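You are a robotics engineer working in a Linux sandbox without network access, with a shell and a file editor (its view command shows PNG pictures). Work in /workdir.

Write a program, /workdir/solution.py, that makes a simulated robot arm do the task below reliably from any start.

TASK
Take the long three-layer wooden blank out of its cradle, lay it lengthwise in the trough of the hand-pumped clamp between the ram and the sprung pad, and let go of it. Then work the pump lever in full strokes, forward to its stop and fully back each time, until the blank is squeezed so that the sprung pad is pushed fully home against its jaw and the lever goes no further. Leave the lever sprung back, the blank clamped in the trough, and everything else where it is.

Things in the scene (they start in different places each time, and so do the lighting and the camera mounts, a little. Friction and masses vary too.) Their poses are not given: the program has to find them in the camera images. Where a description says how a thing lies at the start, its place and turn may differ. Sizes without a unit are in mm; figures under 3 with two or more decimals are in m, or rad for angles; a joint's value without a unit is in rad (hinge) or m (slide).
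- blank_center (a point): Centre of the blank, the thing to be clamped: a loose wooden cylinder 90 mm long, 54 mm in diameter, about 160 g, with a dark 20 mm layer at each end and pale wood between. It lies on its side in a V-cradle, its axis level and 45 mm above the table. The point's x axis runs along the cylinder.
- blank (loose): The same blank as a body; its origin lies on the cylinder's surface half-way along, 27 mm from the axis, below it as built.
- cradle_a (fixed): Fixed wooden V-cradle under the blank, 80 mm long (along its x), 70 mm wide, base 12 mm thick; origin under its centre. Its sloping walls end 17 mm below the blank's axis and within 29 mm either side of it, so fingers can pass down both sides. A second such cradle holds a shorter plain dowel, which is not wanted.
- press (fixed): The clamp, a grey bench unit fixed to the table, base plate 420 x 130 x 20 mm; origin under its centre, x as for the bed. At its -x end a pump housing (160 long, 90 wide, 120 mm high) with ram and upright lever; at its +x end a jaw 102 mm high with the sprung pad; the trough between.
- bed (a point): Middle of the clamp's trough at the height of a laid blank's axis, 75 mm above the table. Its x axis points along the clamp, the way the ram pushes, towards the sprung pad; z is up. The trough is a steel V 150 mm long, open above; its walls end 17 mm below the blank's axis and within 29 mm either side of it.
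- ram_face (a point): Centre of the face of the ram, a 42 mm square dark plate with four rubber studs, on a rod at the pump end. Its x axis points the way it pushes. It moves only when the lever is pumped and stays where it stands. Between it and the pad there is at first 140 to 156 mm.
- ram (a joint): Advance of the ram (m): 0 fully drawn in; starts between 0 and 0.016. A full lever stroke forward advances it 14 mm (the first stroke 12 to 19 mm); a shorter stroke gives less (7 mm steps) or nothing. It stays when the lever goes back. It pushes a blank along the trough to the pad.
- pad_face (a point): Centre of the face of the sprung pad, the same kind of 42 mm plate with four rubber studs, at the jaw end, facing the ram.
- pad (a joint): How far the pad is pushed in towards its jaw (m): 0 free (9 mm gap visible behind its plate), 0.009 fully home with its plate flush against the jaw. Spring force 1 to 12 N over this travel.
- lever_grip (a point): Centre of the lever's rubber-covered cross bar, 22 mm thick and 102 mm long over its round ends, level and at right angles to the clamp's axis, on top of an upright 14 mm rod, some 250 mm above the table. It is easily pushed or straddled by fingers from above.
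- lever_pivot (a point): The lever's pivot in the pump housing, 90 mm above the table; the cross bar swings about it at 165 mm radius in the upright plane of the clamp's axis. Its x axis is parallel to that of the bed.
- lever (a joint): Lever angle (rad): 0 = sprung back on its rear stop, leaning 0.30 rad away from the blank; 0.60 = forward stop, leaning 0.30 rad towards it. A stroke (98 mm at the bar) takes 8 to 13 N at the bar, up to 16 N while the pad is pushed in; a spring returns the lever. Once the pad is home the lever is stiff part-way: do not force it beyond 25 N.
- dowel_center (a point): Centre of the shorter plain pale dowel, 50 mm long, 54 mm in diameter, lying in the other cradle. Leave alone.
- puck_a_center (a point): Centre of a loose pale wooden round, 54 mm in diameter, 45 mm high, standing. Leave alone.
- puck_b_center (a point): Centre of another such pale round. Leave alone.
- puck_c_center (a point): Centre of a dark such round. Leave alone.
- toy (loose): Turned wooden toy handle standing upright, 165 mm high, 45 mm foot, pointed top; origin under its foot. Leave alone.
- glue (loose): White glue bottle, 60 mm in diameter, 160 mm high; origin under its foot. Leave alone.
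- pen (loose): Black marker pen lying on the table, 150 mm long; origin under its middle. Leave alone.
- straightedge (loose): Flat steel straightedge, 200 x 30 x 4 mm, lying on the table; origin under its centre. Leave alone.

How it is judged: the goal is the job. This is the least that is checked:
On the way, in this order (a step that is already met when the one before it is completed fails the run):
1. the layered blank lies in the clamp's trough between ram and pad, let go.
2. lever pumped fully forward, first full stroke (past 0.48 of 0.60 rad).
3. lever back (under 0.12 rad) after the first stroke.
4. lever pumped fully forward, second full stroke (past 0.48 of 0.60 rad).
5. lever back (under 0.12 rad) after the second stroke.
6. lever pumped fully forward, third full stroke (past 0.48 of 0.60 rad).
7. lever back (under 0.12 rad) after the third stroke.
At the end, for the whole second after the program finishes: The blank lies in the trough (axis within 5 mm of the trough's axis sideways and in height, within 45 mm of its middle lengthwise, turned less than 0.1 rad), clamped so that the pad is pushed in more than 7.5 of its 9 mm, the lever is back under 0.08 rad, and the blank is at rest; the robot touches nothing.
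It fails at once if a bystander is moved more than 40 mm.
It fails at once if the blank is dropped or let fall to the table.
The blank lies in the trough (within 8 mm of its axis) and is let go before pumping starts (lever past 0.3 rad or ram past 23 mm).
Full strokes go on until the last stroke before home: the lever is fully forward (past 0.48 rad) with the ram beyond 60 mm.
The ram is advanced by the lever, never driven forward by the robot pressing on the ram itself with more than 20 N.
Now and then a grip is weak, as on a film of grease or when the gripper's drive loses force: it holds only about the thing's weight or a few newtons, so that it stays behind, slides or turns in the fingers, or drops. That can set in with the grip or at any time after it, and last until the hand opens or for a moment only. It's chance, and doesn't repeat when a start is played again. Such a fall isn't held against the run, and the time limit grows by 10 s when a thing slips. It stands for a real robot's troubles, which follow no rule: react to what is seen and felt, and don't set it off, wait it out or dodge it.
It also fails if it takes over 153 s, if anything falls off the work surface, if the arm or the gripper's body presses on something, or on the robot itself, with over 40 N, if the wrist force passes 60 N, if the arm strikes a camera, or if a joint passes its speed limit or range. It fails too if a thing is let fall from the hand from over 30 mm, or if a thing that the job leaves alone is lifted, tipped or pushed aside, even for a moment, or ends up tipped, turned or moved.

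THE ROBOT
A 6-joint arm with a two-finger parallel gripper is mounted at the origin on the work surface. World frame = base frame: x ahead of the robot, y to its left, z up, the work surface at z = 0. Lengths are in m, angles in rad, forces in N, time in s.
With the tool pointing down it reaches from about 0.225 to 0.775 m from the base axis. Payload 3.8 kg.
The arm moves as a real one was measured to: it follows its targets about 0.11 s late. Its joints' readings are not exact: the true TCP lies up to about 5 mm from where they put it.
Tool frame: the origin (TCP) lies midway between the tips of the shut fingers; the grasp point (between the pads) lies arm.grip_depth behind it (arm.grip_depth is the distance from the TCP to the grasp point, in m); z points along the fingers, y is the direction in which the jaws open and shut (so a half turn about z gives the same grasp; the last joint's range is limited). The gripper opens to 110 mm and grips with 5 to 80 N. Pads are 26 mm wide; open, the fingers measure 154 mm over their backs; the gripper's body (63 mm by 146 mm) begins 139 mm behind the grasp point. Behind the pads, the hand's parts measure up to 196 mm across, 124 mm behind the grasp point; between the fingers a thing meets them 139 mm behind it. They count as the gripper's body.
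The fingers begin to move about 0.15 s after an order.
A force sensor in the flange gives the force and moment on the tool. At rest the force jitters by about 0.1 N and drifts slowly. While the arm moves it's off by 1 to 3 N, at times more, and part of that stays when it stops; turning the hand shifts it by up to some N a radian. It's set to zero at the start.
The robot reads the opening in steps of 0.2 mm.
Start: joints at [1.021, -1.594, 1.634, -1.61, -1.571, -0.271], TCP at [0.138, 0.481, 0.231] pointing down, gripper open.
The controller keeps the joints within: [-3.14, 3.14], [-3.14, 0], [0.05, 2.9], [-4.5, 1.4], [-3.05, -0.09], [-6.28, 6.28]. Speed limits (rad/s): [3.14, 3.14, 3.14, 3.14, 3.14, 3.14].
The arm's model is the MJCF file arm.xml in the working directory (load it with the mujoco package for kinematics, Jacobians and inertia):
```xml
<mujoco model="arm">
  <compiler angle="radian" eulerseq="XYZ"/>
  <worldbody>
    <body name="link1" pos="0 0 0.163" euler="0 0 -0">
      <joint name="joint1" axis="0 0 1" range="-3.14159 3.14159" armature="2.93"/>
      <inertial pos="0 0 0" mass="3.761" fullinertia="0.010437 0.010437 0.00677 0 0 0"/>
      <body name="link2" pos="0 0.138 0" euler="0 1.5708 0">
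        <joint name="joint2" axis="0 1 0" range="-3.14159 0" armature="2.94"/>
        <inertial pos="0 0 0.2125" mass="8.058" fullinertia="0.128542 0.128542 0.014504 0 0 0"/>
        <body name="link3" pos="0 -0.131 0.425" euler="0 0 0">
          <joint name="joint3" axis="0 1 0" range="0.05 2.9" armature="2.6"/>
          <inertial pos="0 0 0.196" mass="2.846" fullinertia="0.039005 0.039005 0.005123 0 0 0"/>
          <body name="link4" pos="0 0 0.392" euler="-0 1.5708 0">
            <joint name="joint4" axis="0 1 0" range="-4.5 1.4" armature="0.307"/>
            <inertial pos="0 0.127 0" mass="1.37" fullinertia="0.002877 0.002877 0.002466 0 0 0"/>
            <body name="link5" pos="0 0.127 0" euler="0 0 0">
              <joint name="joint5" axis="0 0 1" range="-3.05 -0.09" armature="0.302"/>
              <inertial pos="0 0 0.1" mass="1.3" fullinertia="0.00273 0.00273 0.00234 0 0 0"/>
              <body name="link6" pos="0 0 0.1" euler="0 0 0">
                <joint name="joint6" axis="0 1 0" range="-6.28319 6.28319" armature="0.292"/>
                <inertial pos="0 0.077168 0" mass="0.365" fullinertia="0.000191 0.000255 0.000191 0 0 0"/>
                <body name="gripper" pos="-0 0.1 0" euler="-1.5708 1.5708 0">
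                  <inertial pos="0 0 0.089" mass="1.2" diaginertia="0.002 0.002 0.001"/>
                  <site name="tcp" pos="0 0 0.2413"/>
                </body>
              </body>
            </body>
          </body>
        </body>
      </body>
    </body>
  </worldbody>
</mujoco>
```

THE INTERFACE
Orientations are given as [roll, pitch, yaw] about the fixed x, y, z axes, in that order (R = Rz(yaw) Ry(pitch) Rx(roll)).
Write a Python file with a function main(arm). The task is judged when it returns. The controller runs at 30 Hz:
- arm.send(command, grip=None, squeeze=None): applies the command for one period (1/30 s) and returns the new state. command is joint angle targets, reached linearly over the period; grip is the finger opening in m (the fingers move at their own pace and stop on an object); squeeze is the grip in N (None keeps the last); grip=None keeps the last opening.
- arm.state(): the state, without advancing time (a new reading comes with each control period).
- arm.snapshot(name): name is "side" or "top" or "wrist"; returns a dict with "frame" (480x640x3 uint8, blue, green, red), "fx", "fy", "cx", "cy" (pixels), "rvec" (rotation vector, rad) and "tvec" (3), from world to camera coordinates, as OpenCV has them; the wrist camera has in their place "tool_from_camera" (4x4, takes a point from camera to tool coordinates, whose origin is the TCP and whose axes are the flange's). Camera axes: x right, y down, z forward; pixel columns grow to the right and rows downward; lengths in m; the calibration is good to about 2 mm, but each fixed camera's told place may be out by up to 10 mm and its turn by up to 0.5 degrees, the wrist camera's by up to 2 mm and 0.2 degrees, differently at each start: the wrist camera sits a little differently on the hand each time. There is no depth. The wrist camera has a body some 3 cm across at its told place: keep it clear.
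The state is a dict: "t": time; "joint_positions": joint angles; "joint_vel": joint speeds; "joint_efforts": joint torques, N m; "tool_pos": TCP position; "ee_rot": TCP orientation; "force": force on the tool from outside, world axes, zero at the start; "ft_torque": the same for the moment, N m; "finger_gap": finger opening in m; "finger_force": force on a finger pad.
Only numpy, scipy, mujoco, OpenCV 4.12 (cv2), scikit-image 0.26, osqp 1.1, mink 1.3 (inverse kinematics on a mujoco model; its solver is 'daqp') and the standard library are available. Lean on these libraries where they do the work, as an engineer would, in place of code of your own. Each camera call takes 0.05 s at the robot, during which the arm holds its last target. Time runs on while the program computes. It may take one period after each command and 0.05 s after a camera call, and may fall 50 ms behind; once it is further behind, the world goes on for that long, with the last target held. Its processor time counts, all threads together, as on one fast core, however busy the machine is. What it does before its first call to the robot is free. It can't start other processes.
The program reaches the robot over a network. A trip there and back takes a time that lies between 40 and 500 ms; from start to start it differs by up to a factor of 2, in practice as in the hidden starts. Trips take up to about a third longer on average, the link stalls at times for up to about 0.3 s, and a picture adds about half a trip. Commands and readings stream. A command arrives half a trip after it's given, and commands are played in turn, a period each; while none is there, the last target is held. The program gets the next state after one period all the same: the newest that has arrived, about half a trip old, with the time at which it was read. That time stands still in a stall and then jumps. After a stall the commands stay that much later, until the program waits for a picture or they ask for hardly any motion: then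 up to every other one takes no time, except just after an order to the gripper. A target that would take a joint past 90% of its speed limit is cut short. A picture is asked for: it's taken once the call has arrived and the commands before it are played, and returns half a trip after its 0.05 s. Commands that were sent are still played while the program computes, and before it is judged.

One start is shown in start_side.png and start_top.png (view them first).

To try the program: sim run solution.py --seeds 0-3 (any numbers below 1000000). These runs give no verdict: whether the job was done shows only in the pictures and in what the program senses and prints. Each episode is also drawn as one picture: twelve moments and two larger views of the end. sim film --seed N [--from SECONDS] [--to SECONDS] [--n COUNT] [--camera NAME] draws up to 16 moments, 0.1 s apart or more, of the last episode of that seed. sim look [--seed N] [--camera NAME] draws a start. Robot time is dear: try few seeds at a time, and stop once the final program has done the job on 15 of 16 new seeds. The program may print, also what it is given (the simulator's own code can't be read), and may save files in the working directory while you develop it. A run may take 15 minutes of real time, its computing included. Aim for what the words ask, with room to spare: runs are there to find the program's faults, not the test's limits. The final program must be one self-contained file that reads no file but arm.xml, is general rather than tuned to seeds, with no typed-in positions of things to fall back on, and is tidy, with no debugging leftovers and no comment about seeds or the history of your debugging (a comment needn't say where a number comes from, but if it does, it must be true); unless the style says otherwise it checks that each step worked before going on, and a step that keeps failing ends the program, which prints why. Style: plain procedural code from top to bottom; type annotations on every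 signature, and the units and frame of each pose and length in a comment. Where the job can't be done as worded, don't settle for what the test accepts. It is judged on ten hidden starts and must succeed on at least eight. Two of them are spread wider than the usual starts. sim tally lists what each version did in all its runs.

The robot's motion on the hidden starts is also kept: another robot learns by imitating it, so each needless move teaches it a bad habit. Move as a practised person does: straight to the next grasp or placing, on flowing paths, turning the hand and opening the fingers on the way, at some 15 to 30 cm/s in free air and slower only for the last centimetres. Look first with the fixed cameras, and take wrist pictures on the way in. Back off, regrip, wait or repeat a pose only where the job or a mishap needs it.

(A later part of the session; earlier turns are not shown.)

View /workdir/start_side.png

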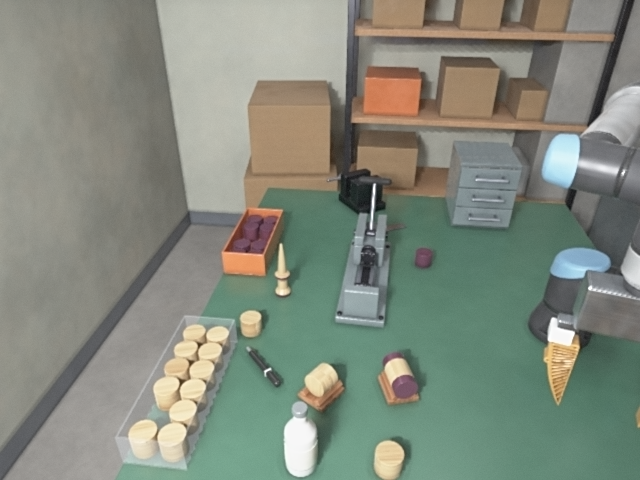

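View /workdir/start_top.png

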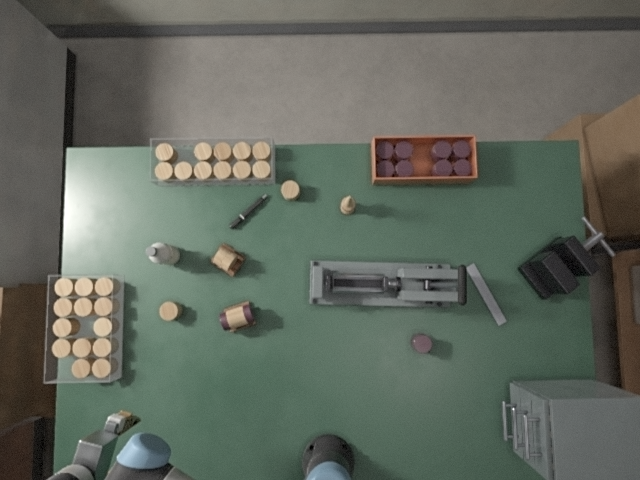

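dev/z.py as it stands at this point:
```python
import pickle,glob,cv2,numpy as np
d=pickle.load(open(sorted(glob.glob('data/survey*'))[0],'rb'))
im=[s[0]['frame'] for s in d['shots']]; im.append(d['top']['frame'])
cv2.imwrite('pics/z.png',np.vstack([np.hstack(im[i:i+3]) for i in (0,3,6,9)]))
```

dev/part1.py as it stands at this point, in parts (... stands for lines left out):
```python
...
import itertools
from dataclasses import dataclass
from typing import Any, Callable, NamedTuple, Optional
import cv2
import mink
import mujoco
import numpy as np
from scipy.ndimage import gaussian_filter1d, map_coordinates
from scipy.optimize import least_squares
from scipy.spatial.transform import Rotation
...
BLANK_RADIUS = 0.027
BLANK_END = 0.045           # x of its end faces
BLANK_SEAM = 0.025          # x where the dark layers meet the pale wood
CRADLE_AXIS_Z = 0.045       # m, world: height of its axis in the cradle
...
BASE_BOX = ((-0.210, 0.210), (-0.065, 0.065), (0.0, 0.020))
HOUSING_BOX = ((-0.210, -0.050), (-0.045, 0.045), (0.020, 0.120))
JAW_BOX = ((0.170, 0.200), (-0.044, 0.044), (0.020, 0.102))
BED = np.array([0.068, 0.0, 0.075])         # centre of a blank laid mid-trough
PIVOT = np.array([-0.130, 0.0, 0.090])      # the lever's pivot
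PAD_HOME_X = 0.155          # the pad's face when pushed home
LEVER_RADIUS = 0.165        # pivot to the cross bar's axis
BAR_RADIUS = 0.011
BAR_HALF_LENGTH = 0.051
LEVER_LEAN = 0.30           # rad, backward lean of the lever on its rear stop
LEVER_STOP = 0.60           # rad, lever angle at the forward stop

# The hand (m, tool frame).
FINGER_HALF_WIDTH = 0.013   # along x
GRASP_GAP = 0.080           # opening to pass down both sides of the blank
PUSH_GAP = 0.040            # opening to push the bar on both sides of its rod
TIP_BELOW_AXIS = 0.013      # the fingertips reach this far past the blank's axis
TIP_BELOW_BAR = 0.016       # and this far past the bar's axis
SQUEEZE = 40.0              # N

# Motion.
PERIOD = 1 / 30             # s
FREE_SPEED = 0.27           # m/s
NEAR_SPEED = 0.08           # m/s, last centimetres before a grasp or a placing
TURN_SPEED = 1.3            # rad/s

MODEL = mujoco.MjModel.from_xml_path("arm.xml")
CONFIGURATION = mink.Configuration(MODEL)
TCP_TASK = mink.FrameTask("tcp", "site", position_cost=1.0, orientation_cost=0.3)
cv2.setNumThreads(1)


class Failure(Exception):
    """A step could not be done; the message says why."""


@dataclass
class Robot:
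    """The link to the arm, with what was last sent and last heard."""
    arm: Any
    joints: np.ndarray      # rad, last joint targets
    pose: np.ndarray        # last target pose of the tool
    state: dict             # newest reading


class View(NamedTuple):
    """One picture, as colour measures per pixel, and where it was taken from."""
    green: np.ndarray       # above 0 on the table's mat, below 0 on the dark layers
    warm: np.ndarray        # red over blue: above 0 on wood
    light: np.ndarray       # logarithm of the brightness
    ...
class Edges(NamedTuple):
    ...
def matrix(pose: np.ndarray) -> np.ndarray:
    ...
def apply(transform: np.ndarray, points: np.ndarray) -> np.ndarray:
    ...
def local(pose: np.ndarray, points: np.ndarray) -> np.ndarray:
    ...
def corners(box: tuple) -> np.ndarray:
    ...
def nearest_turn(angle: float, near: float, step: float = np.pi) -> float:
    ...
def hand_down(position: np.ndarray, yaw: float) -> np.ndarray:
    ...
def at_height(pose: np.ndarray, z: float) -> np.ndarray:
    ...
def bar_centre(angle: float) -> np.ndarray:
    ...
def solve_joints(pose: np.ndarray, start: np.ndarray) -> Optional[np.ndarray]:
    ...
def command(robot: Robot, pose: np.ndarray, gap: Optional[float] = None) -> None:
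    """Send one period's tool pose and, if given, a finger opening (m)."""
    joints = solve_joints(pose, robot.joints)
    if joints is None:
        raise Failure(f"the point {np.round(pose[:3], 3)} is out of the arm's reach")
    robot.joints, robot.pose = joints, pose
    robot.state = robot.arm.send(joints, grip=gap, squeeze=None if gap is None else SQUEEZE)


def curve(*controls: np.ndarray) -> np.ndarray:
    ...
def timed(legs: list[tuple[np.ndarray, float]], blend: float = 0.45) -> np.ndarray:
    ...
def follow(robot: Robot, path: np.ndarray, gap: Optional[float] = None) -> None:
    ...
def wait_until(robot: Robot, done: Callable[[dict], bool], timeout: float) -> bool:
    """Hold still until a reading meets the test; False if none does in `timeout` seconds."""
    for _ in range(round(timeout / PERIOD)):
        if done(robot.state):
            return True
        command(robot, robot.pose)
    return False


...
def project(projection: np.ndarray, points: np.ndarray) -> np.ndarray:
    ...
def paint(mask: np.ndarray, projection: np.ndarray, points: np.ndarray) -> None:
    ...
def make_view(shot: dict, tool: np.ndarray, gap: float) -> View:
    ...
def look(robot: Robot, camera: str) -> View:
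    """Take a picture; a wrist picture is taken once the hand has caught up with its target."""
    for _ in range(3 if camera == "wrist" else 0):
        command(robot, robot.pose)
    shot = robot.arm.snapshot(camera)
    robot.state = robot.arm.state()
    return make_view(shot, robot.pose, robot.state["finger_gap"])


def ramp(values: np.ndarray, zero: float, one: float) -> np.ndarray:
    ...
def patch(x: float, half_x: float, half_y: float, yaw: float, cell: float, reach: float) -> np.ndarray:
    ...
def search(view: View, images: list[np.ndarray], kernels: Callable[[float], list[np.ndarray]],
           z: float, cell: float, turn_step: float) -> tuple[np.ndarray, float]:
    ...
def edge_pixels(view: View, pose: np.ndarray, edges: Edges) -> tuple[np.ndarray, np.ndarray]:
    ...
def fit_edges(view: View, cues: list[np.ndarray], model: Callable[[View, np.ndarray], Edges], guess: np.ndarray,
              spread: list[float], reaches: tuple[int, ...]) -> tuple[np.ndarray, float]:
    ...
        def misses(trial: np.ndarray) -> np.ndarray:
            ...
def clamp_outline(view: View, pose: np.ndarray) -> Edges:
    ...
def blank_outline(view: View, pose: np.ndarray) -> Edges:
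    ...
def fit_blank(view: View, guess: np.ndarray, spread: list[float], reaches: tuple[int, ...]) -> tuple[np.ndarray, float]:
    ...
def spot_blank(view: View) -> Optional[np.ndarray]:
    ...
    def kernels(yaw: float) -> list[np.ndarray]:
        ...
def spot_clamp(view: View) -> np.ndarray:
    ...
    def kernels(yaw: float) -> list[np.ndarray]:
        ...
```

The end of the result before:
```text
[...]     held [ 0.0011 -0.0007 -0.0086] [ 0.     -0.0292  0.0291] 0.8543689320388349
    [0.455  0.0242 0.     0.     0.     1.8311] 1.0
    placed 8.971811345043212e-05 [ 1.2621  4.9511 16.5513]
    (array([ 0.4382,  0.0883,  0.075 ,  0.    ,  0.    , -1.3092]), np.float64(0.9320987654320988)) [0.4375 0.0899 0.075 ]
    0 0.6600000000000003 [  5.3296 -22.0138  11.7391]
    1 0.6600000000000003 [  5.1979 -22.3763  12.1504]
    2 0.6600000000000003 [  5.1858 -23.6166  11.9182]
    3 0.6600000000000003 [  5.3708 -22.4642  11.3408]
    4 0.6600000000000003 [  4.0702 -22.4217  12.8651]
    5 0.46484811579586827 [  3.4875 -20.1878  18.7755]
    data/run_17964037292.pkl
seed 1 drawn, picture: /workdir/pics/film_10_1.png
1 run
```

```bash
cd /workdir; python -c "import matplotlib; print(matplotlib.__version__)"; cat > dev/plot.py <<'E'
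import cv2,numpy as np
COL=[(200,0,0),(0,140,0),(0,0,220),(0,150,200),(180,0,180),(120,120,0),(0,0,0),(120,120,120)]
def plot(series,w=1300,h=420,title=''):
    im=np.full((h,w,3),255,np.uint8)
    X=np.concatenate([s[0] for s in series]);Y=np.concatenate([s[1] for s in series])
    x0,x1,y0,y1=X.min(),X.max(),Y.min(),Y.max()+1e-9
    f=lambda x,y:np.c_[60+(x-x0)/(x1-x0)*(w-80),h-25-(y-y0)/(y1-y0)*(h-45)].astype(np.int32)
    def ticks(a,b,n):
        s=10**np.floor(np.log10((b-a)/n)); s*=min(k for k in (1,2,5,10) if k*s>=(b-a)/n); return np.arange(np.ceil(a/s)*s,b,s)
    for x in ticks(x0,x1,20):
        p=f(np.array([x,x]),np.array([y0,y1])); cv2.polylines(im,[p],False,(220,)*3); cv2.putText(im,'%.4g'%round(x,6),(p[0,0]-12,h-8),0,.4,(0,0,0))
    for y in ticks(y0,y1,12):
        p=f(np.array([x0,x1]),np.array([y,y])); cv2.polylines(im,[p],False,(220,)*3); cv2.putText(im,'%.4g'%round(y,6),(3,p[0,1]+4),0,.4,(0,0,0))
    for i,(x,y) in enumerate(series): cv2.polylines(im,[f(np.array(x),np.array(y))],False,COL[i%8],1,cv2.LINE_AA)
    cv2.putText(im,title,(70,14),0,.5,(0,0,0)); return im
E
cat > dev/a1.py <<'E'
import sys; sys.path.insert(0,'dev')
from part1 import *; from plot import plot; import pickle,glob
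d=pickle.load(open(sorted(glob.glob('data/run_*'))[-1],'rb')); L=d['log']; E=d['extra']; c=E['clamp']
P=np.array([l[2]['tool_pos'] for l in L]); F=np.array([l[2]['force'] for l in L]); T=np.array([l[2]['t'] for l in L])
R=matrix(c)[:3,:3]; A=np.arcsin(np.clip((local(c,P)[:,0]+.024-PIVOT[0])/.165,-1,1))+.3; Fc=F@R
ims=[plot([(A[a:b],-(Fc[a:b,0]-Fc[a,0])) for a,b in E['strokes']],h=500,title='Fx vs angle'),plot([(A[a:b],(Fc[a:b,2]-Fc[a,2])) for a,b in E['strokes']],h=300,title='Fz')]
a,b=E['place'],E['place2']+30
ims.append(plot([(P[a:b,2]*1000,Fc[a:b,k]) for k in range(3)],h=300,title='place'))
ims.append(plot([(T[:b],Fc[:b,k]) for k in range(3)]+[(T[:b],np.array([l[2]['finger_gap']*200 for l in L[:b]])),(T[:b],P[:b,2]*100)],h=400))
cv2.imwrite('pics/z.png',np.vstack(ims))
im=[s[1]['frame'] for s in d['shots'][1:]]; im+=[im[0]*0]*(-len(im)%3)
cv2.imwrite('pics/z2.png',np.vstack([np.hstack(im[i:i+3]) for i in range(0,len(im),3)]))
E
python dev/a1.py
```

View /workdir/pics/z.png

View /workdir/pics/z2.png

View /workdir/pics/film_10_1.png

```text
Traceback (most recent call last):
  File "<string>", line 1, in <module>
    import matplotlib; print(matplotlib.__version__)
    ^^^^^^^^^^^^^^^^^
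ModuleNotFoundError: No module named 'matplotlib'
```

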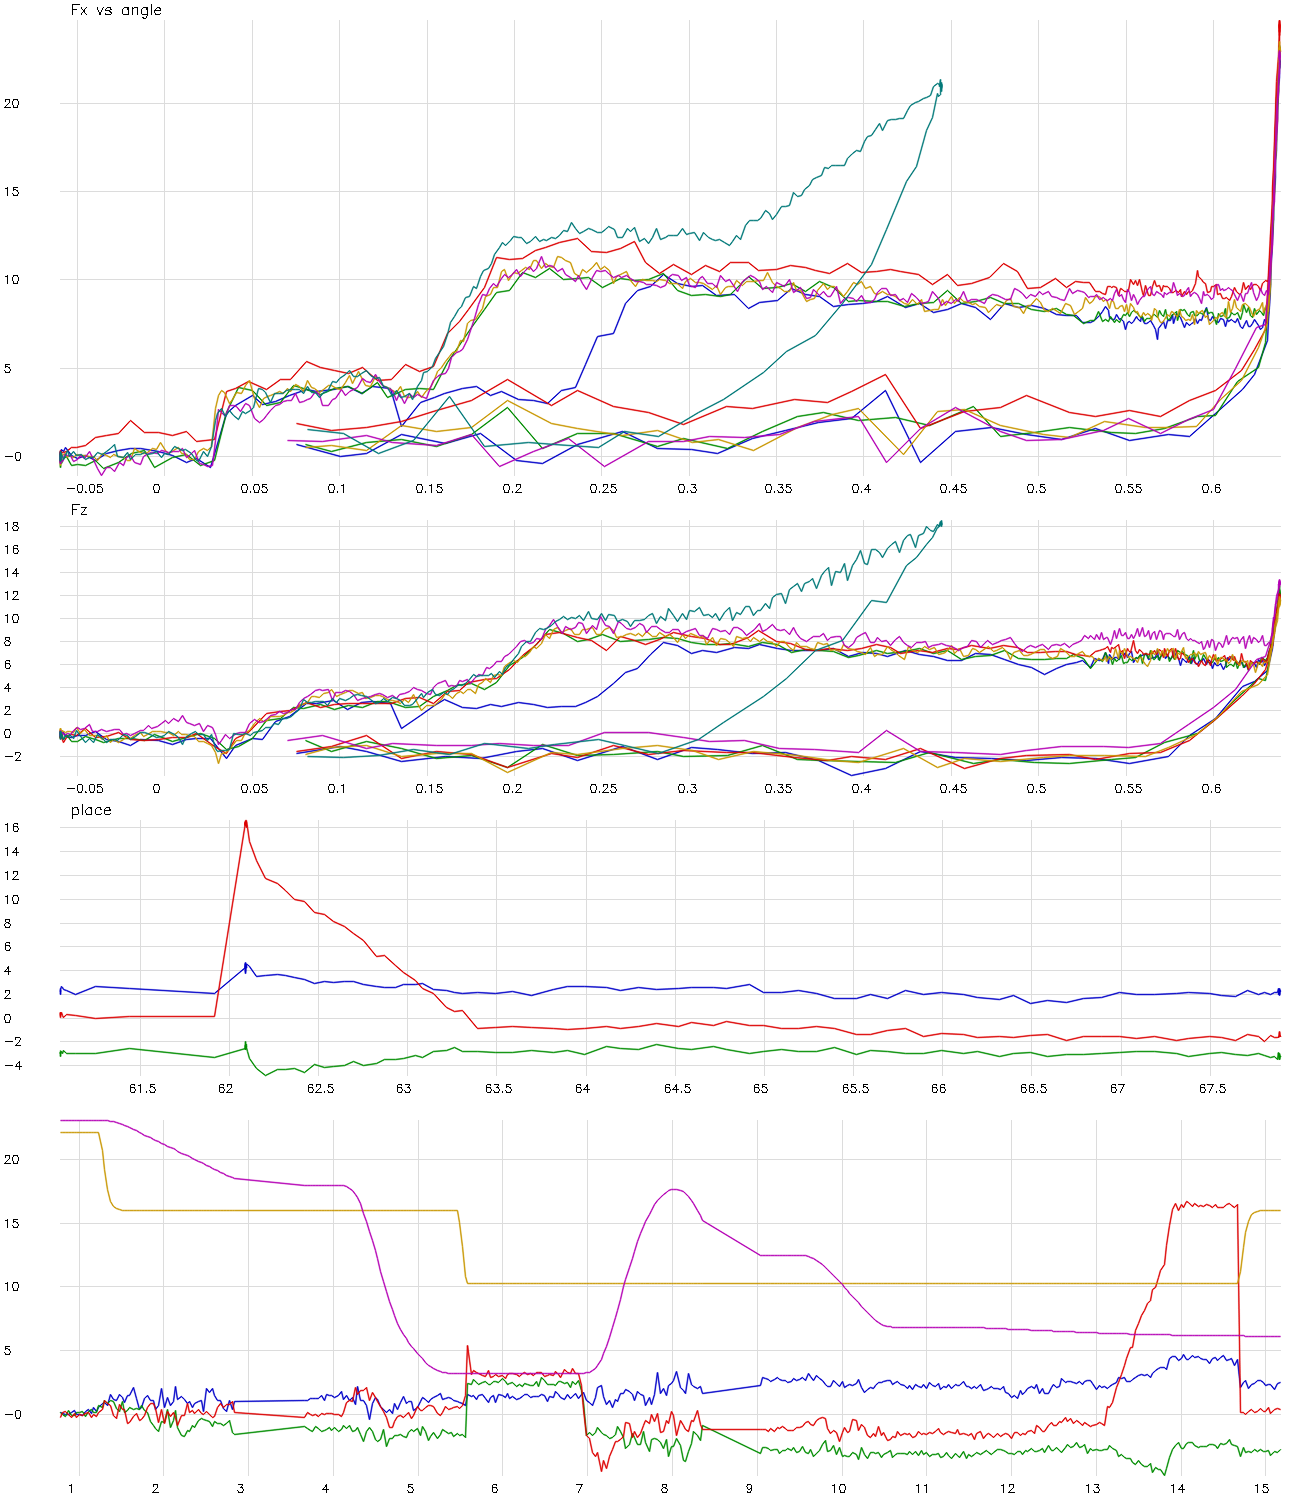

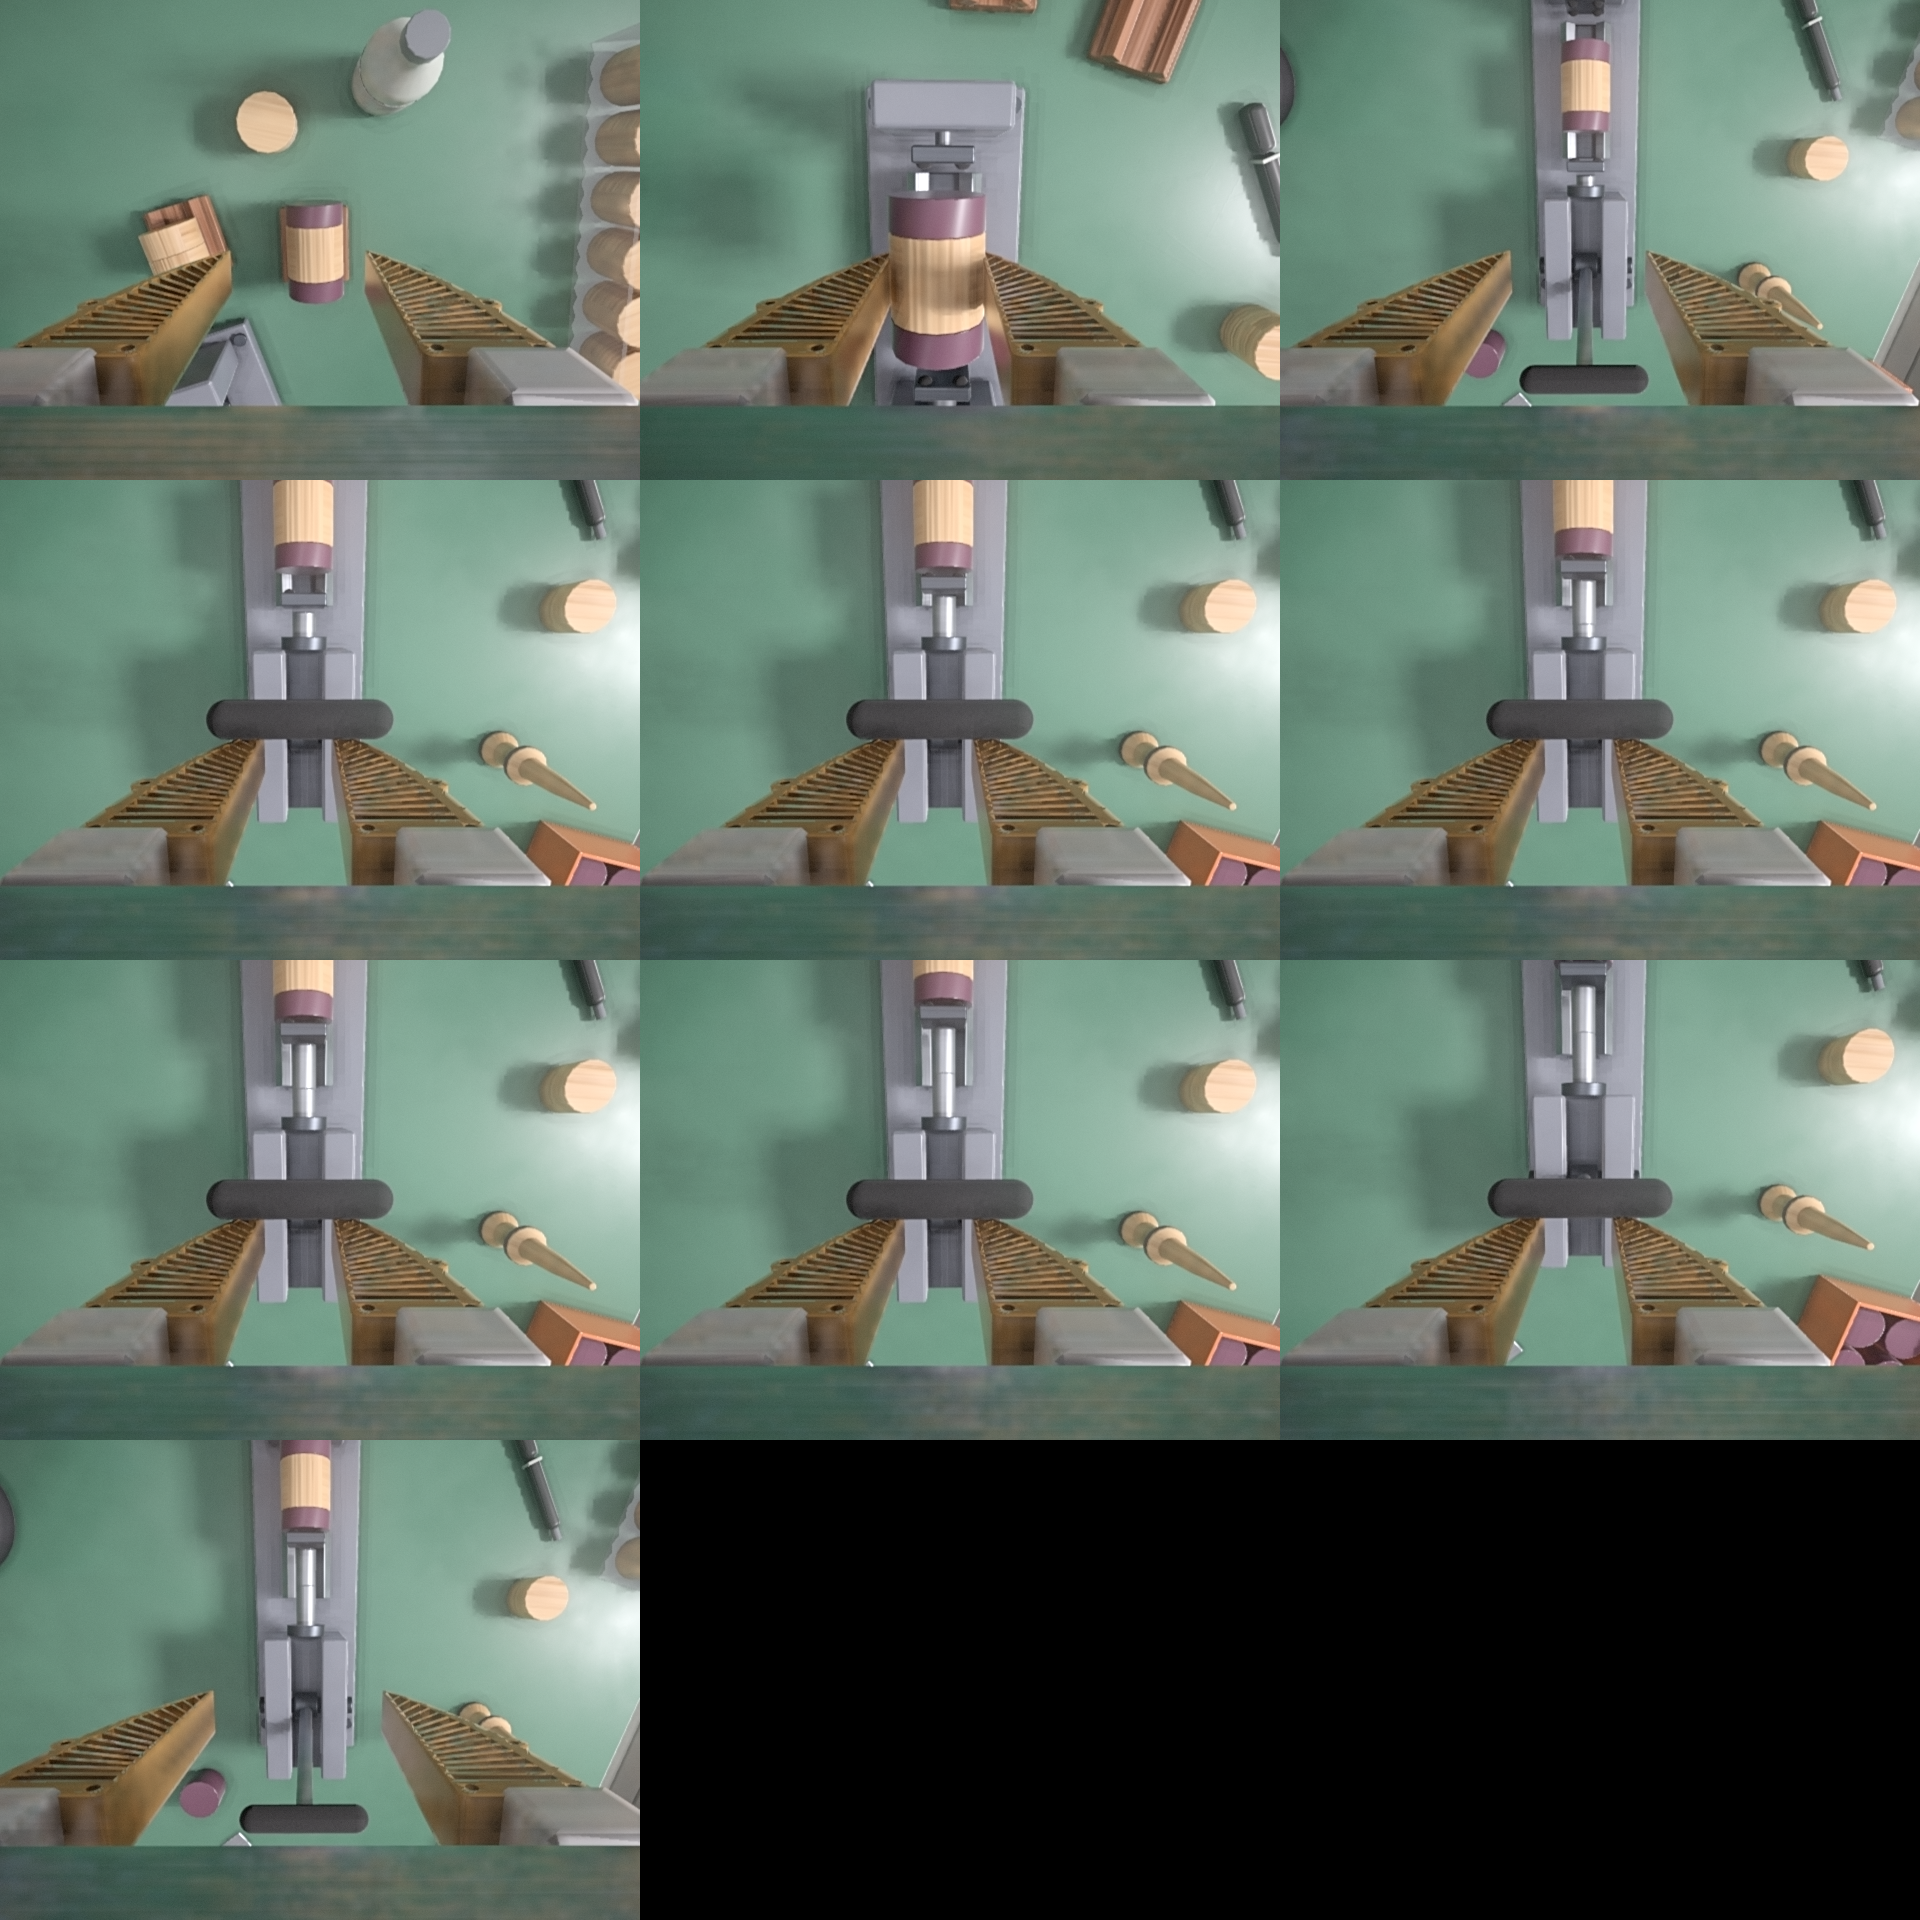

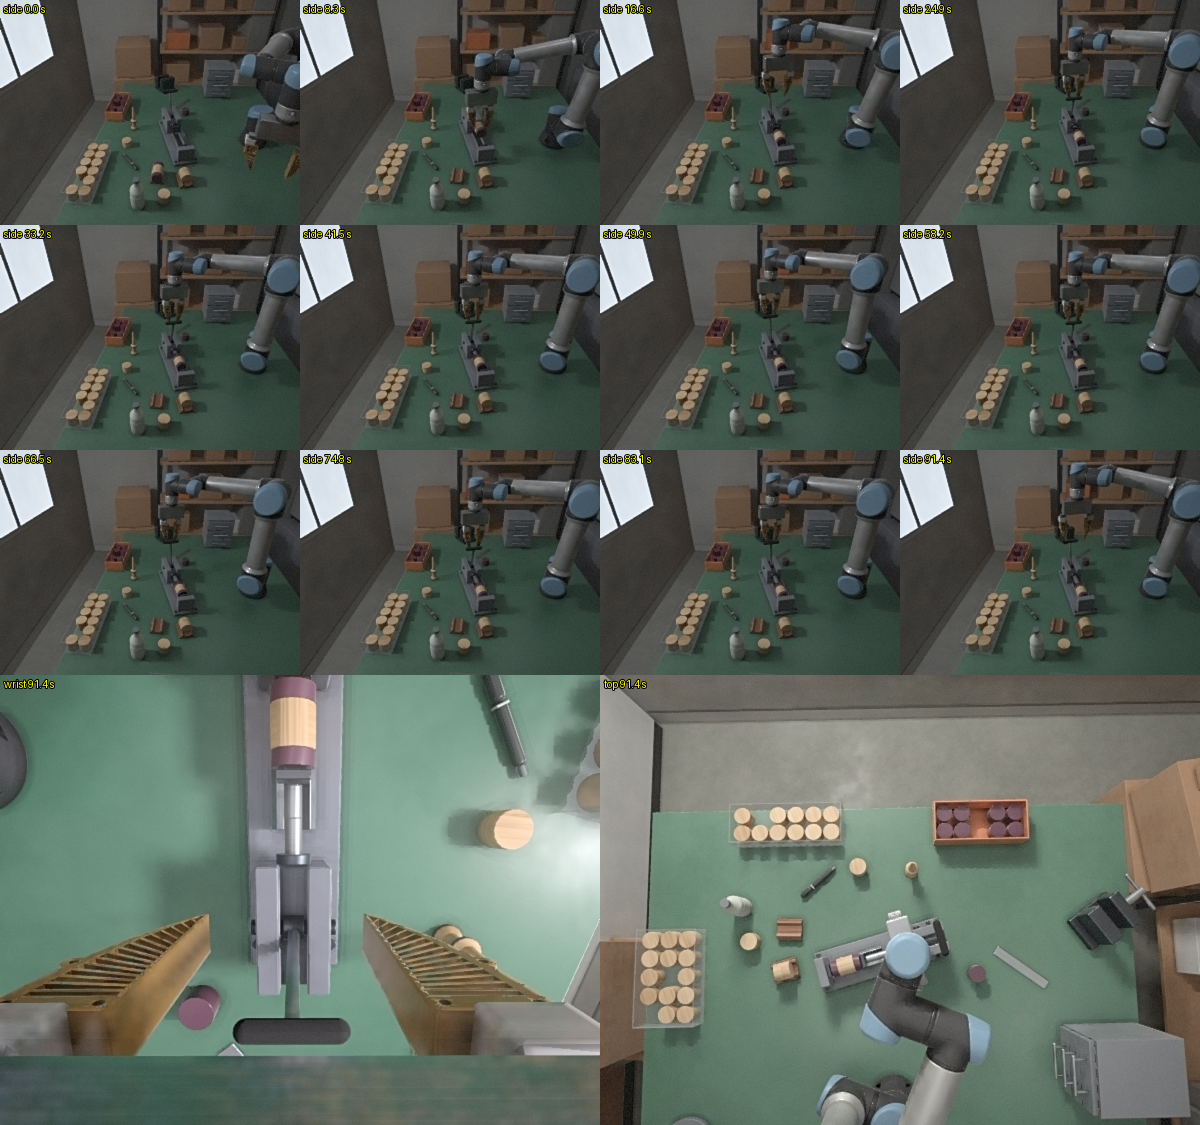

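```bash
cd /workdir; cat >> dev/part1.py <<'E'

def bar_outline(view: View, pose: np.ndarray) -> Edges:
    """The outline of the cross bar, in a frame at its centre with the clamp's axes."""
    sight = local(pose, view.eye) * [1, 0, 1]
    flank = np.cross([0.0, 1.0, 0.0], sight / np.linalg.norm(sight))
    axis = np.array([0.0, 1.0, 0.0])
    straight = BAR_HALF_LENGTH - BAR_RADIUS
    samples = []
    for side in (-1, 1):
        samples += [(side * BAR_RADIUS * flank + y * axis, axis, side * flank, 0)
                    for y in np.linspace(-straight, straight, 30)]
        for angle in np.linspace(0.3, np.pi - 0.3, 15):
            radial = np.cos(angle) * flank + side * np.sin(angle) * axis
            around = side * np.cos(angle) * axis - np.sin(angle) * flank
            samples.append((side * straight * axis + BAR_RADIUS * radial, around, radial, 0))
    return Edges(*map(np.array, zip(*samples)))

E
cat > dev/a2.py <<'E'
import sys; sys.path.insert(0,'dev')
from part1 import *; import pickle,glob
np.set_printoptions(suppress=True,precision=4,linewidth=150)
d=pickle.load(open(sorted(glob.glob('data/run_*'))[-1],'rb')); c=d['extra']['clamp']
for i,(n,s,st,k) in enumerate(d['shots']):
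    if i<3: continue
    tool=np.r_[st['tool_pos'],st['ee_rot']]; v=make_view(s,tool,st['finger_gap'])
    if i in(3,10):
        g=np.r_[apply(matrix(c),bar_centre(0)),c[3:]]
        for sp in ([.005,.005,0,0,0,0],[.005,.005,.005,0,0,0]):
            p,sh=fit_edges(v,[-.3*v.light],bar_outline,g,sp,(8,3)); print(i,local(c,p[:3])-bar_centre(0),sh)
    else:
        v.hidden[:]=0
        g=np.r_[apply(matrix(tool),[-.024,0,-.016]),c[3:]]
        for sp in ([.005,.005,0,0,0,0],[.005,.005,.005,0,0,0]):
            p,sh=fit_edges(v,[-.3*v.light],bar_outline,g,sp,(8,3)); print(i,local(tool,p[:3]),local(c,p[:3])-bar_centre(.6),sh)
    if 5<i:
        for x in np.arange(.07,.12,.01):
            p,sh=fit_blank(v,np.r_[apply(matrix(c),[x,0,.075]),c[3:]],[.005,.005,0,0,0,0.0],(8,3))
            if sh>.6: print('   blank',local(c,p[:3]),sh); break
q=np.array(d['log'][-1][0])
for z in (.03,.23,.28,.30):
  for r in np.arange(.7,.86,.01):
    q1=solve_joints(hand_down([r*.87,-r*.493,z],-1.57),q)
    if q1 is None or q1[2]<.3: print(z,r); break
E
python dev/a2.py
```

```text
3 [ 0.0015 -0.0015  0.    ] 1.0
3 [-0.0008 -0.0012 -0.0041] 1.0
4 [-0.0205 -0.0013 -0.016 ] [ 0.0026 -0.0015 -0.0018] 0.9222222222222223
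4 [-0.0203 -0.0013 -0.0149] [ 0.0024 -0.0015 -0.0029] 0.9111111111111111
5 [-0.0205 -0.0013 -0.016 ] [ 0.0026 -0.0015 -0.0018] 0.9222222222222223
5 [-0.0203 -0.0012 -0.0148] [ 0.0024 -0.0015 -0.003 ] 0.9444444444444444
6 [-0.0205 -0.0013 -0.016 ] [ 0.0026 -0.0015 -0.0018] 0.9222222222222223
6 [-0.0203 -0.0012 -0.0148] [ 0.0024 -0.0015 -0.0029] 0.9222222222222223
   blank [ 0.0784 -0.0005  0.075 ] 0.8431372549019608
7 [-0.0205 -0.0013 -0.016 ] [ 0.0026 -0.0015 -0.0018] 0.9222222222222223
7 [-0.0203 -0.0012 -0.0148] [ 0.0024 -0.0015 -0.003 ] 0.9333333333333333
   blank [ 0.0924 -0.0004  0.075 ] 0.8620689655172413
8 [-0.0205 -0.0013 -0.016 ] [ 0.0026 -0.0015 -0.0017] 0.9111111111111111
8 [-0.0203 -0.0012 -0.0148] [ 0.0024 -0.0015 -0.0029] 0.9333333333333333
   blank [ 0.1056 -0.0005  0.075 ] 0.8108108108108109
9 [-0.0213 -0.0009 -0.016 ] [-0.0277 -0.0011  0.007 ] 0.7111111111111111
9 [-0.0204 -0.0013 -0.0121] [-0.0285 -0.0016  0.0032] 0.8111111111111111
10 [ 0.002  -0.0015  0.    ] 1.0
10 [-0.0005 -0.0012 -0.0045] 1.0
   blank [ 0.109  -0.0003  0.075 ] 0.8936170212765957
0.23 0.81
0.28 0.78
0.3 0.77
```

```bash
cd /workdir; python - <<'E'
s=open('dev/part1.py').read()
s=s.replace("""FINGER_HALF_WIDTH = 0.013   # along x
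""","""PUSH_OFFSET = 0.0205        # along x, from the TCP to the axis of the bar it pushes
""")
s=s.replace("TIP_BELOW_BAR = 0.016       # and this far past the bar's axis","TIP_BELOW_BAR = 0.020       # and this far past the axis of the bar at rest")
s=s.replace("SQUEEZE = 40.0 ","SQUEEZE = 20.0 ")
s=s.replace("""TURN_SPEED = 1.3            # rad/s
""","""TURN_SPEED = 1.3            # rad/s
STROKE_SPEED = 0.15         # m/s at the bar
HOVER_Z = 0.18              # m, world: TCP height that clears the tallest bystander
CARRY_Z = 0.13              # m, world: TCP height at which a held blank clears the jaw
""")
s=s.replace("""    state: dict             # newest reading
""","""    readings: list[dict]    # the states heard so far, newest last
""")
s=s.replace("robot.state = robot.arm.send(joints, grip=gap, squeeze=None if gap is None else SQUEEZE)","robot.readings.append(robot.arm.send(joints, grip=gap, squeeze=None if gap is None else SQUEEZE))")
s=s.replace("done(robot.state)","done(robot.readings[-1])")
s=s.replace("robot.state = robot.arm.state()","robot.readings.append(robot.arm.state())").replace('robot.state["finger_gap"]','robot.readings[-1]["finger_gap"]')
open('dev/part1.py','w').write(s)
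E
cat > dev/part2.py <<'E'

def holding(state):
    return 0.045 < state["finger_gap"] < 0.060

def lower_to_touch(robot, floor, rest):
    start=robot.pose[2]
    for _ in range(240):
        state=robot.readings[-1]
        if state["force"][2]-rest>4.0: return True
        if state["tool_pos"][2]<floor+0.0005: return False
        allowed=max(floor,min(start,state["tool_pos"][2])-0.002)
        command(robot,at_height(robot.pose,robot.pose[2]-np.clip(robot.pose[2]-allowed,0,0.004*PERIOD)))
    return False

def over_clamp(clamp,point,hand):
    return np.r_[apply(matrix(clamp),point),hand]

def push_point(angle):
    return bar_centre(angle)+[-PUSH_OFFSET,0,BAR_RADIUS*angle-TIP_BELOW_BAR]

ANG=np.linspace(-.2,.8,101); PX=np.array([push_point(a)[0] for a in ANG])
def lever_reading(clamp,state,rest):
    angle=np.interp(local(clamp,state["tool_pos"])[0],PX,ANG)
    t=matrix(clamp)[:3,:3]@(push_point(angle+.005)-push_point(angle-.005))/(.01*LEVER_RADIUS)
    return angle,-(state["force"]-rest)@t

EXTRA={}
def main(arm):
    np.set_printoptions(suppress=True,precision=4,linewidth=150)
    st=arm.state(); r=Robot(arm,np.array(st['joint_positions']),hand_down(st['tool_pos'],st['ee_rot'][2]),[st])
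    top=look(r,'top'); clamp=spot_clamp(top); b=spot_blank(top); print(clamp,b)
    cy=nearest_turn(clamp[5]+np.pi,r.pose[5],2*np.pi); yaw=nearest_turn(b[5],cy)
    follow(r,timed([(curve(r.pose,hand_down([b[0],b[1],.18],yaw)),FREE_SPEED)]),GRASP_GAP)
    v=look(r,'wrist'); b=spot_blank(v); b,s=fit_blank(v,b,[.01,.01,0,0,0,.2],(8,4,3)); print('blank',b,s, 'zfree',fit_blank(v,b,[.01,.01,.01,0,.2,.2],(4,3)))
    g=hand_down(b[:3]-[0,0,TIP_BELOW_AXIS],nearest_turn(b[5],yaw))
    follow(r,timed([(curve(r.pose,at_height(g,.13),at_height(g,.06)),FREE_SPEED),(curve(at_height(g,.06),g),NEAR_SPEED)]))
    command(r,r.pose,0.0); wait_until(r,lambda s:s['finger_gap']<.06 and s['finger_force']>15,1.5); print(r.readings[-1]['finger_gap'],r.readings[-1]['finger_force'])
    h=hand_down(apply(matrix(clamp),[BED[0],0,CARRY_Z]),cy)
    follow(r,timed([(curve(r.pose,at_height(g,.15),at_height(g,.16),at_height(h,.15),h),FREE_SPEED)]))
    v=look(r,'wrist'); rest=r.readings[-1]['force'][2]
    if not holding(r.readings[-1]): print('LOST'); wait_until(r,lambda s:False,3); look(r,'top'); return
    held,s=fit_blank(v,np.r_[r.pose[:3]+[0,0,TIP_BELOW_AXIS],0,0,cy],[.01,.01,.01,0,.2,.02],(14,6,3)); print('held',local(r.pose,held[:3]),held[3:]-[0,0,cy],s)
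    paint(v.hidden,v.projection@matrix(held),corners(((-.048,.048),(-.028,.028),(-.02,.02))))
    clamp,s=fit_edges(v,[-v.green],clamp_outline,clamp,[.02,.02,0,0,0,.02],(34,10,4,3)); print('clamp',clamp,s,'zfree',fit_edges(v,[-v.green],clamp_outline,clamp,[.02,.02,.01,0,0,.02],(4,3)))
    cy=nearest_turn(clamp[5],cy)
    p=hand_down(apply(matrix(clamp),BED)-(held[:3]-r.pose[:3])*[1,1,0]-[0,0,TIP_BELOW_AXIS],cy)
    follow(r,timed([(curve(r.pose,at_height(p,.11),at_height(p,.085)),.15),(curve(at_height(p,.085),at_height(p,p[2]+.002)),.05)]))
    t=lower_to_touch(r,p[2]-.006,rest); print('touch',t,r.readings[-1]['tool_pos'][2]-p[2],r.readings[-1]['force'][2]-rest)
    command(r,r.pose,GRASP_GAP); wait_until(r,lambda s:s['finger_gap']>.065,1.5)
    hand=np.array([np.pi,0,cy])
    for roll in np.arange(0,.4,.05):
        hand[0]=np.pi+roll; q=solve_joints(over_clamp(clamp,[-.21,0,.29],hand),r.joints)
        if q is not None and q[2]>.5: break
    print('roll',roll)
    C=lambda p:over_clamp(clamp,p,hand)
    follow(r,timed([(curve(r.pose,at_height(r.pose,.22),C([-.07,0,.3])),FREE_SPEED)]))
    def insp(x):
        v=look(r,'wrist')
        bl,s=fit_blank(v,np.r_[apply(matrix(clamp),[x,0,.075]),clamp[3:]],[.01,.01,0,0,0,.1],(10,4,3)); print('blank',local(clamp,bl[:3]),bl[5]-clamp[5],s)
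        for sp in ([.005,.005,0,0,0,0],[.005,.005,.005,0,0,0]):
            bar,s=fit_edges(v,[-.3*v.light],bar_outline,np.r_[apply(matrix(clamp),bar_centre(0)),clamp[3:]],sp,(10,3)); print('bar',local(clamp,bar[:3])-bar_centre(0),s)
    insp(BED[0])
    L=lambda a:C(push_point(a))
    follow(r,timed([(curve(r.pose,C([-.215,0,.30]),C([-.215,0,.29]),C([-.212,0,.255])),FREE_SPEED),(curve(C([-.212,0,.255]),L(-.04)),.12)]),PUSH_GAP)
    EXTRA['clamp']=clamp; EXTRA['strokes']=[]
    rest=np.mean([s['force'] for s in r.readings[-8:]],axis=0)
    for k in range(7):
        i0=len(arm.log); stiff=False; a=.615
        if k==0:
            follow(r,timed([(np.array([L(x) for x in np.linspace(-.04,.04,30)]),.03),(np.array([L(x) for x in np.linspace(.04,a,30)]),STROKE_SPEED)],.35))
        elif k<4:
            follow(r,timed([(np.array([L(x) for x in np.linspace(-.04,a,30)]),STROKE_SPEED)],.35))
        else:
            a=-.04; vel=0
            for _ in range(400):
                am,f=lever_reading(clamp,r.readings[-1],rest)
                if f>18.5 and am<.56: stiff=True; break
                if a>.614: break
                goal=min(.62,max(am if am<a else 0,0)+(23-max(f,10))/75) if _>15 else .18
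                vel+=np.clip(np.clip((goal-a)/.15,0,.3)-vel,-.06,.04); a+=vel*PERIOD
                command(r,L(a))
        follow(r,timed([(np.array([L(x) for x in np.linspace(a,-.04,30)]),STROKE_SPEED)],.35))
        EXTRA['strokes'].append((i0,len(arm.log)))
        if stiff: break
    follow(r,timed([(curve(r.pose,C([-.212,0,.255]),C([-.215,0,.29]),C([-.215,0,.30]),C([-.07,0,.3])),FREE_SPEED)])); insp(.11)
E
cat dev/part1.py dev/part2.py dev/wrap.py > dev/x.py; sim run dev/x.py --seeds 10-15
```

```text
seed 10: ran (31.43 s, 0.61 s of it while the program computed)
  peaks (forces smoothed over 0.04 s; joint_speed as a share of its limit): {'wrist_N': 22.95, 'joint_speed': 0.25}
  printed:
    [ 0.6778 -0.1357  0.      0.      0.      1.3549] [0.63  0.29  0.045 0.    0.    1.8  ]
    blank [0.633  0.2848 0.045  0.     0.     1.8148] 0.7777777777777778 zfree (array([0.6326, 0.28  , 0.0316, 0.    , 0.0895, 1.8091]), np.float64(0.9753086419753086))
    0.051681000000000005 19.956693705171347
    held [ 0.002  -0.0004 -0.0046] [ 0.     -0.0493  0.0095] 0.8584905660377359
    clamp [ 0.6764 -0.1462  0.      0.      0.      1.3519] 0.9891304347826086 zfree (array([ 0.676 , -0.1451, -0.0044,  0.    ,  0.    ,  1.3498]), np.float64(1.0))
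    touch True -6.555859562210054e-05 4.443921264252989
    roll 0.0
    blank [0.0675 0.0005 0.075 ] 0.0016340191297241624 0.9012345679012346
    bar [ 0.0024 -0.0006  0.    ] 0.9655172413793104
    bar [-0.0004 -0.0009 -0.005 ] 1.0
    blank [0.1085 0.0001 0.075 ] -0.004813318978998282 0.8297872340425532
    bar [ 0.0027 -0.0032  0.    ] 1.0
    bar [ 0.0017 -0.0026 -0.0017] 1.0
    data/run_18317418868.pkl
seed 11: ran (34.44 s, 0.62 s of it while the program computed)
  peaks (forces smoothed over 0.04 s; joint_speed as a share of its limit): {'wrist_N': 24.39, 'joint_speed': 0.25}
  printed:
    [ 0.4401 -0.2086  0.      0.      0.      1.2908] [0.38  0.295 0.045 0.    0.    1.05 ]
    blank [0.3885 0.2933 0.045  0.     0.     1.0455] 0.7469135802469136 zfree (array([0.3881, 0.2914, 0.0386, 0.    , 0.0276, 1.0502]), np.float64(0.7654320987654321))
    0.051681000000000005 19.829324843594804
    held [ 0.0027 -0.0027 -0.0057] [ 0.     -0.0517  0.0181] 0.8543689320388349
    clamp [ 0.4491 -0.2163  0.      0.      0.      1.2811] 1.0 zfree (array([ 0.4491, -0.2153, -0.0041,  0.    ,  0.    ,  1.2765]), np.float64(1.0))
    touch True 6.722893840997723e-05 4.522932340400098
    roll 0.0
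    blank [ 0.0678 -0.0008  0.075 ] 0.0016171540045653021 0.7839506172839507
    bar [ 0.0018 -0.0005  0.    ] 1.0
    bar [-0.0006 -0.0005 -0.0044] 1.0
    blank [ 0.1091 -0.0012  0.075 ] -0.002553373047239127 0.7659574468085106
    bar [ 0.0025 -0.0032  0.    ] 1.0
    bar [ 0.0016 -0.0027 -0.0015] 1.0
    data/run_18321477783.pkl
seed 12: ran (29.32 s, 0.43 s of it while the program computed)
  peaks (forces smoothed over 0.04 s; joint_speed as a share of its limit): {'wrist_N': 23.91, 'joint_speed': 0.21}
  printed:
    [0.534  0.0254 0.     0.     0.     1.374 ] [0.565 0.405 0.045 0.    0.    1.5  ]
    blank [0.5617 0.3951 0.045  0.     0.     1.4937] 0.9074074074074074 zfree (array([ 0.5618,  0.3959,  0.0455,  0.    , -0.0389,  1.4926]), np.float64(0.9012345679012346))
    0.051681000000000005 19.755190725554712
    held [ 0.0025 -0.0015 -0.007 ] [ 0.     -0.0441  0.0063] 0.8942307692307693
    clamp [0.531 0.013 0.    0.    0.    1.366] 1.0 zfree (array([ 0.5309,  0.0132, -0.0011,  0.    ,  0.    ,  1.3653]), np.float64(1.0))
    touch True 0.00032807933810667655 4.418558919725744
    roll 0.0
    blank [0.0677 0.0002 0.075 ] 0.011333610401636163 0.7222222222222222
    bar [ 0.0002 -0.0018  0.    ] 1.0
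    bar [-0.001  -0.0017 -0.0021] 1.0
    blank [ 0.1086 -0.0006  0.075 ] -0.0014268364739129513 0.7021276595744681
    bar [ 0.0006 -0.0029  0.    ] 1.0
    bar [ 0.0002 -0.0027 -0.0006] 1.0
    data/run_18316184565.pkl
seed 13: ran (29.82 s, 0.66 s of it while the program computed)
  peaks (forces smoothed over 0.04 s; joint_speed as a share of its limit): {'wrist_N': 23.61, 'joint_speed': 0.25}
  printed:
    [ 0.6053 -0.0694  0.      0.      0.      1.425 ] [0.645 0.345 0.045 0.    0.    1.05 ]
    blank [0.6377 0.3312 0.045  0.     0.     1.0022] 0.8703703703703703 zfree (array([0.6354, 0.328 , 0.0345, 0.    , 0.0672, 1.0056]), np.float64(0.9382716049382716))
    0.054579 20.839257314801216
    held [ 0.003  -0.0026 -0.0068] [ 0.     -0.0376  0.0141] 0.8666666666666667
    clamp [ 0.5958 -0.0827  0.      0.      0.      1.4179] 1.0 zfree (array([ 0.5956, -0.0821, -0.0027,  0.    ,  0.    ,  1.4165]), np.float64(1.0))
    touch True 9.127075430893916e-05 6.039928872051642
    roll 0.0
    blank [0.0682 0.0002 0.075 ] 0.014622435163461622 0.8209876543209876
    bar [ 0.0008 -0.0009  0.    ] 1.0
    bar [-0.0009 -0.0008 -0.003 ] 1.0
    blank [ 0.109  -0.0021  0.075 ] -0.014610268973626939 0.7092198581560284
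    bar [0.0012 0.     0.    ] 1.0
    bar [ 0.0007 -0.0021 -0.0009] 1.0
    data/run_18316864347.pkl
seed 14: ran (30.32 s, 0.5 s of it while the program computed)
  peaks (forces smoothed over 0.04 s; joint_speed as a share of its limit): {'wrist_N': 22.37, 'joint_speed': 0.23}
  printed:
    [0.5945 0.0223 0.     0.     0.     1.7916] [0.51  0.4   0.045 0.    0.    1.65 ]
    blank [0.5199 0.3878 0.045  0.     0.     1.7104] 0.9074074074074074 zfree (array([ 0.5198,  0.3879,  0.0436,  0.    , -0.0248,  1.7117]), np.float64(0.9074074074074074))
    0.051681000000000005 20.054493388161063
    held [ 0.0018 -0.0018 -0.008 ] [ 0.     -0.0271  0.0165] 0.9019607843137255
    clamp [0.5984 0.006  0.     0.     0.     1.7769] 1.0 zfree (array([ 0.598 ,  0.0065, -0.0031,  0.    ,  0.    ,  1.7746]), np.float64(1.0))
    touch False -0.005508668825937632 3.2408309438776453
    roll 0.0
    blank [ 0.0673 -0.0005  0.075 ] 0.007457839706555003 0.9135802469135802
    bar [ 0.0014 -0.0016  0.    ] 1.0
    bar [-0.0006 -0.0014 -0.0035] 1.0
    blank [ 0.1089 -0.0011  0.075 ] 2.418348431465489e-05 0.8297872340425532
    bar [ 0.0018 -0.      0.    ] 1.0
    bar [ 0.0013 -0.     -0.0008] 1.0
    data/run_18354309990.pkl
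seed 15: ran (28.87 s, 0.58 s of it while the program computed)
  peaks (forces smoothed over 0.04 s; joint_speed as a share of its limit): {'wrist_N': 24.83, 'joint_speed': 0.22}
  printed:
    [ 0.4884 -0.1082  0.      0.      0.      1.2977] [0.55  0.335 0.045 0.    0.    1.2  ]
    blank [0.5461 0.3261 0.045  0.     0.     1.2479] 0.9012345679012346 zfree (array([0.5455, 0.3249, 0.04  , 0.    , 0.0113, 1.2553]), np.float64(0.9197530864197531))
    0.051681000000000005 19.933852795511484
    held [ 0.0017  0.0007 -0.0075] [ 0.     -0.0411  0.0139] 0.875
    clamp [ 0.485  -0.1196  0.      0.      0.      1.288 ] 1.0 zfree (array([ 0.4848, -0.1187, -0.0038,  0.    ,  0.    ,  1.2852]), np.float64(0.9891304347826086))
    touch True 0.00022641158593477567 5.584377385145347
    roll 0.0
    blank [0.067  0.0002 0.075 ] 0.008158617236351917 0.7469135802469136
    bar [ 0.0006 -0.0012  0.    ] 1.0
    bar [-0.0003 -0.0011 -0.0015] 1.0
    blank [ 0.1084 -0.0007  0.075 ] -0.008182400855843097 0.6950354609929078
    bar [ 0.001  -0.0023  0.    ] 1.0
    bar [ 0.0005 -0.0021 -0.0008] 1.0
    data/run_18348595907.pkl
seed 10 drawn, picture: /workdir/pics/film_16_10.png
seed 11 drawn, picture: /workdir/pics/film_16_11.png
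seed 12 drawn, picture: /workdir/pics/film_16_12.png
seed 13 drawn, picture: /workdir/pics/film_16_13.png
seed 14 drawn, picture: /workdir/pics/film_16_14.png
seed 15 drawn, picture: /workdir/pics/film_16_15.png
6 run
```

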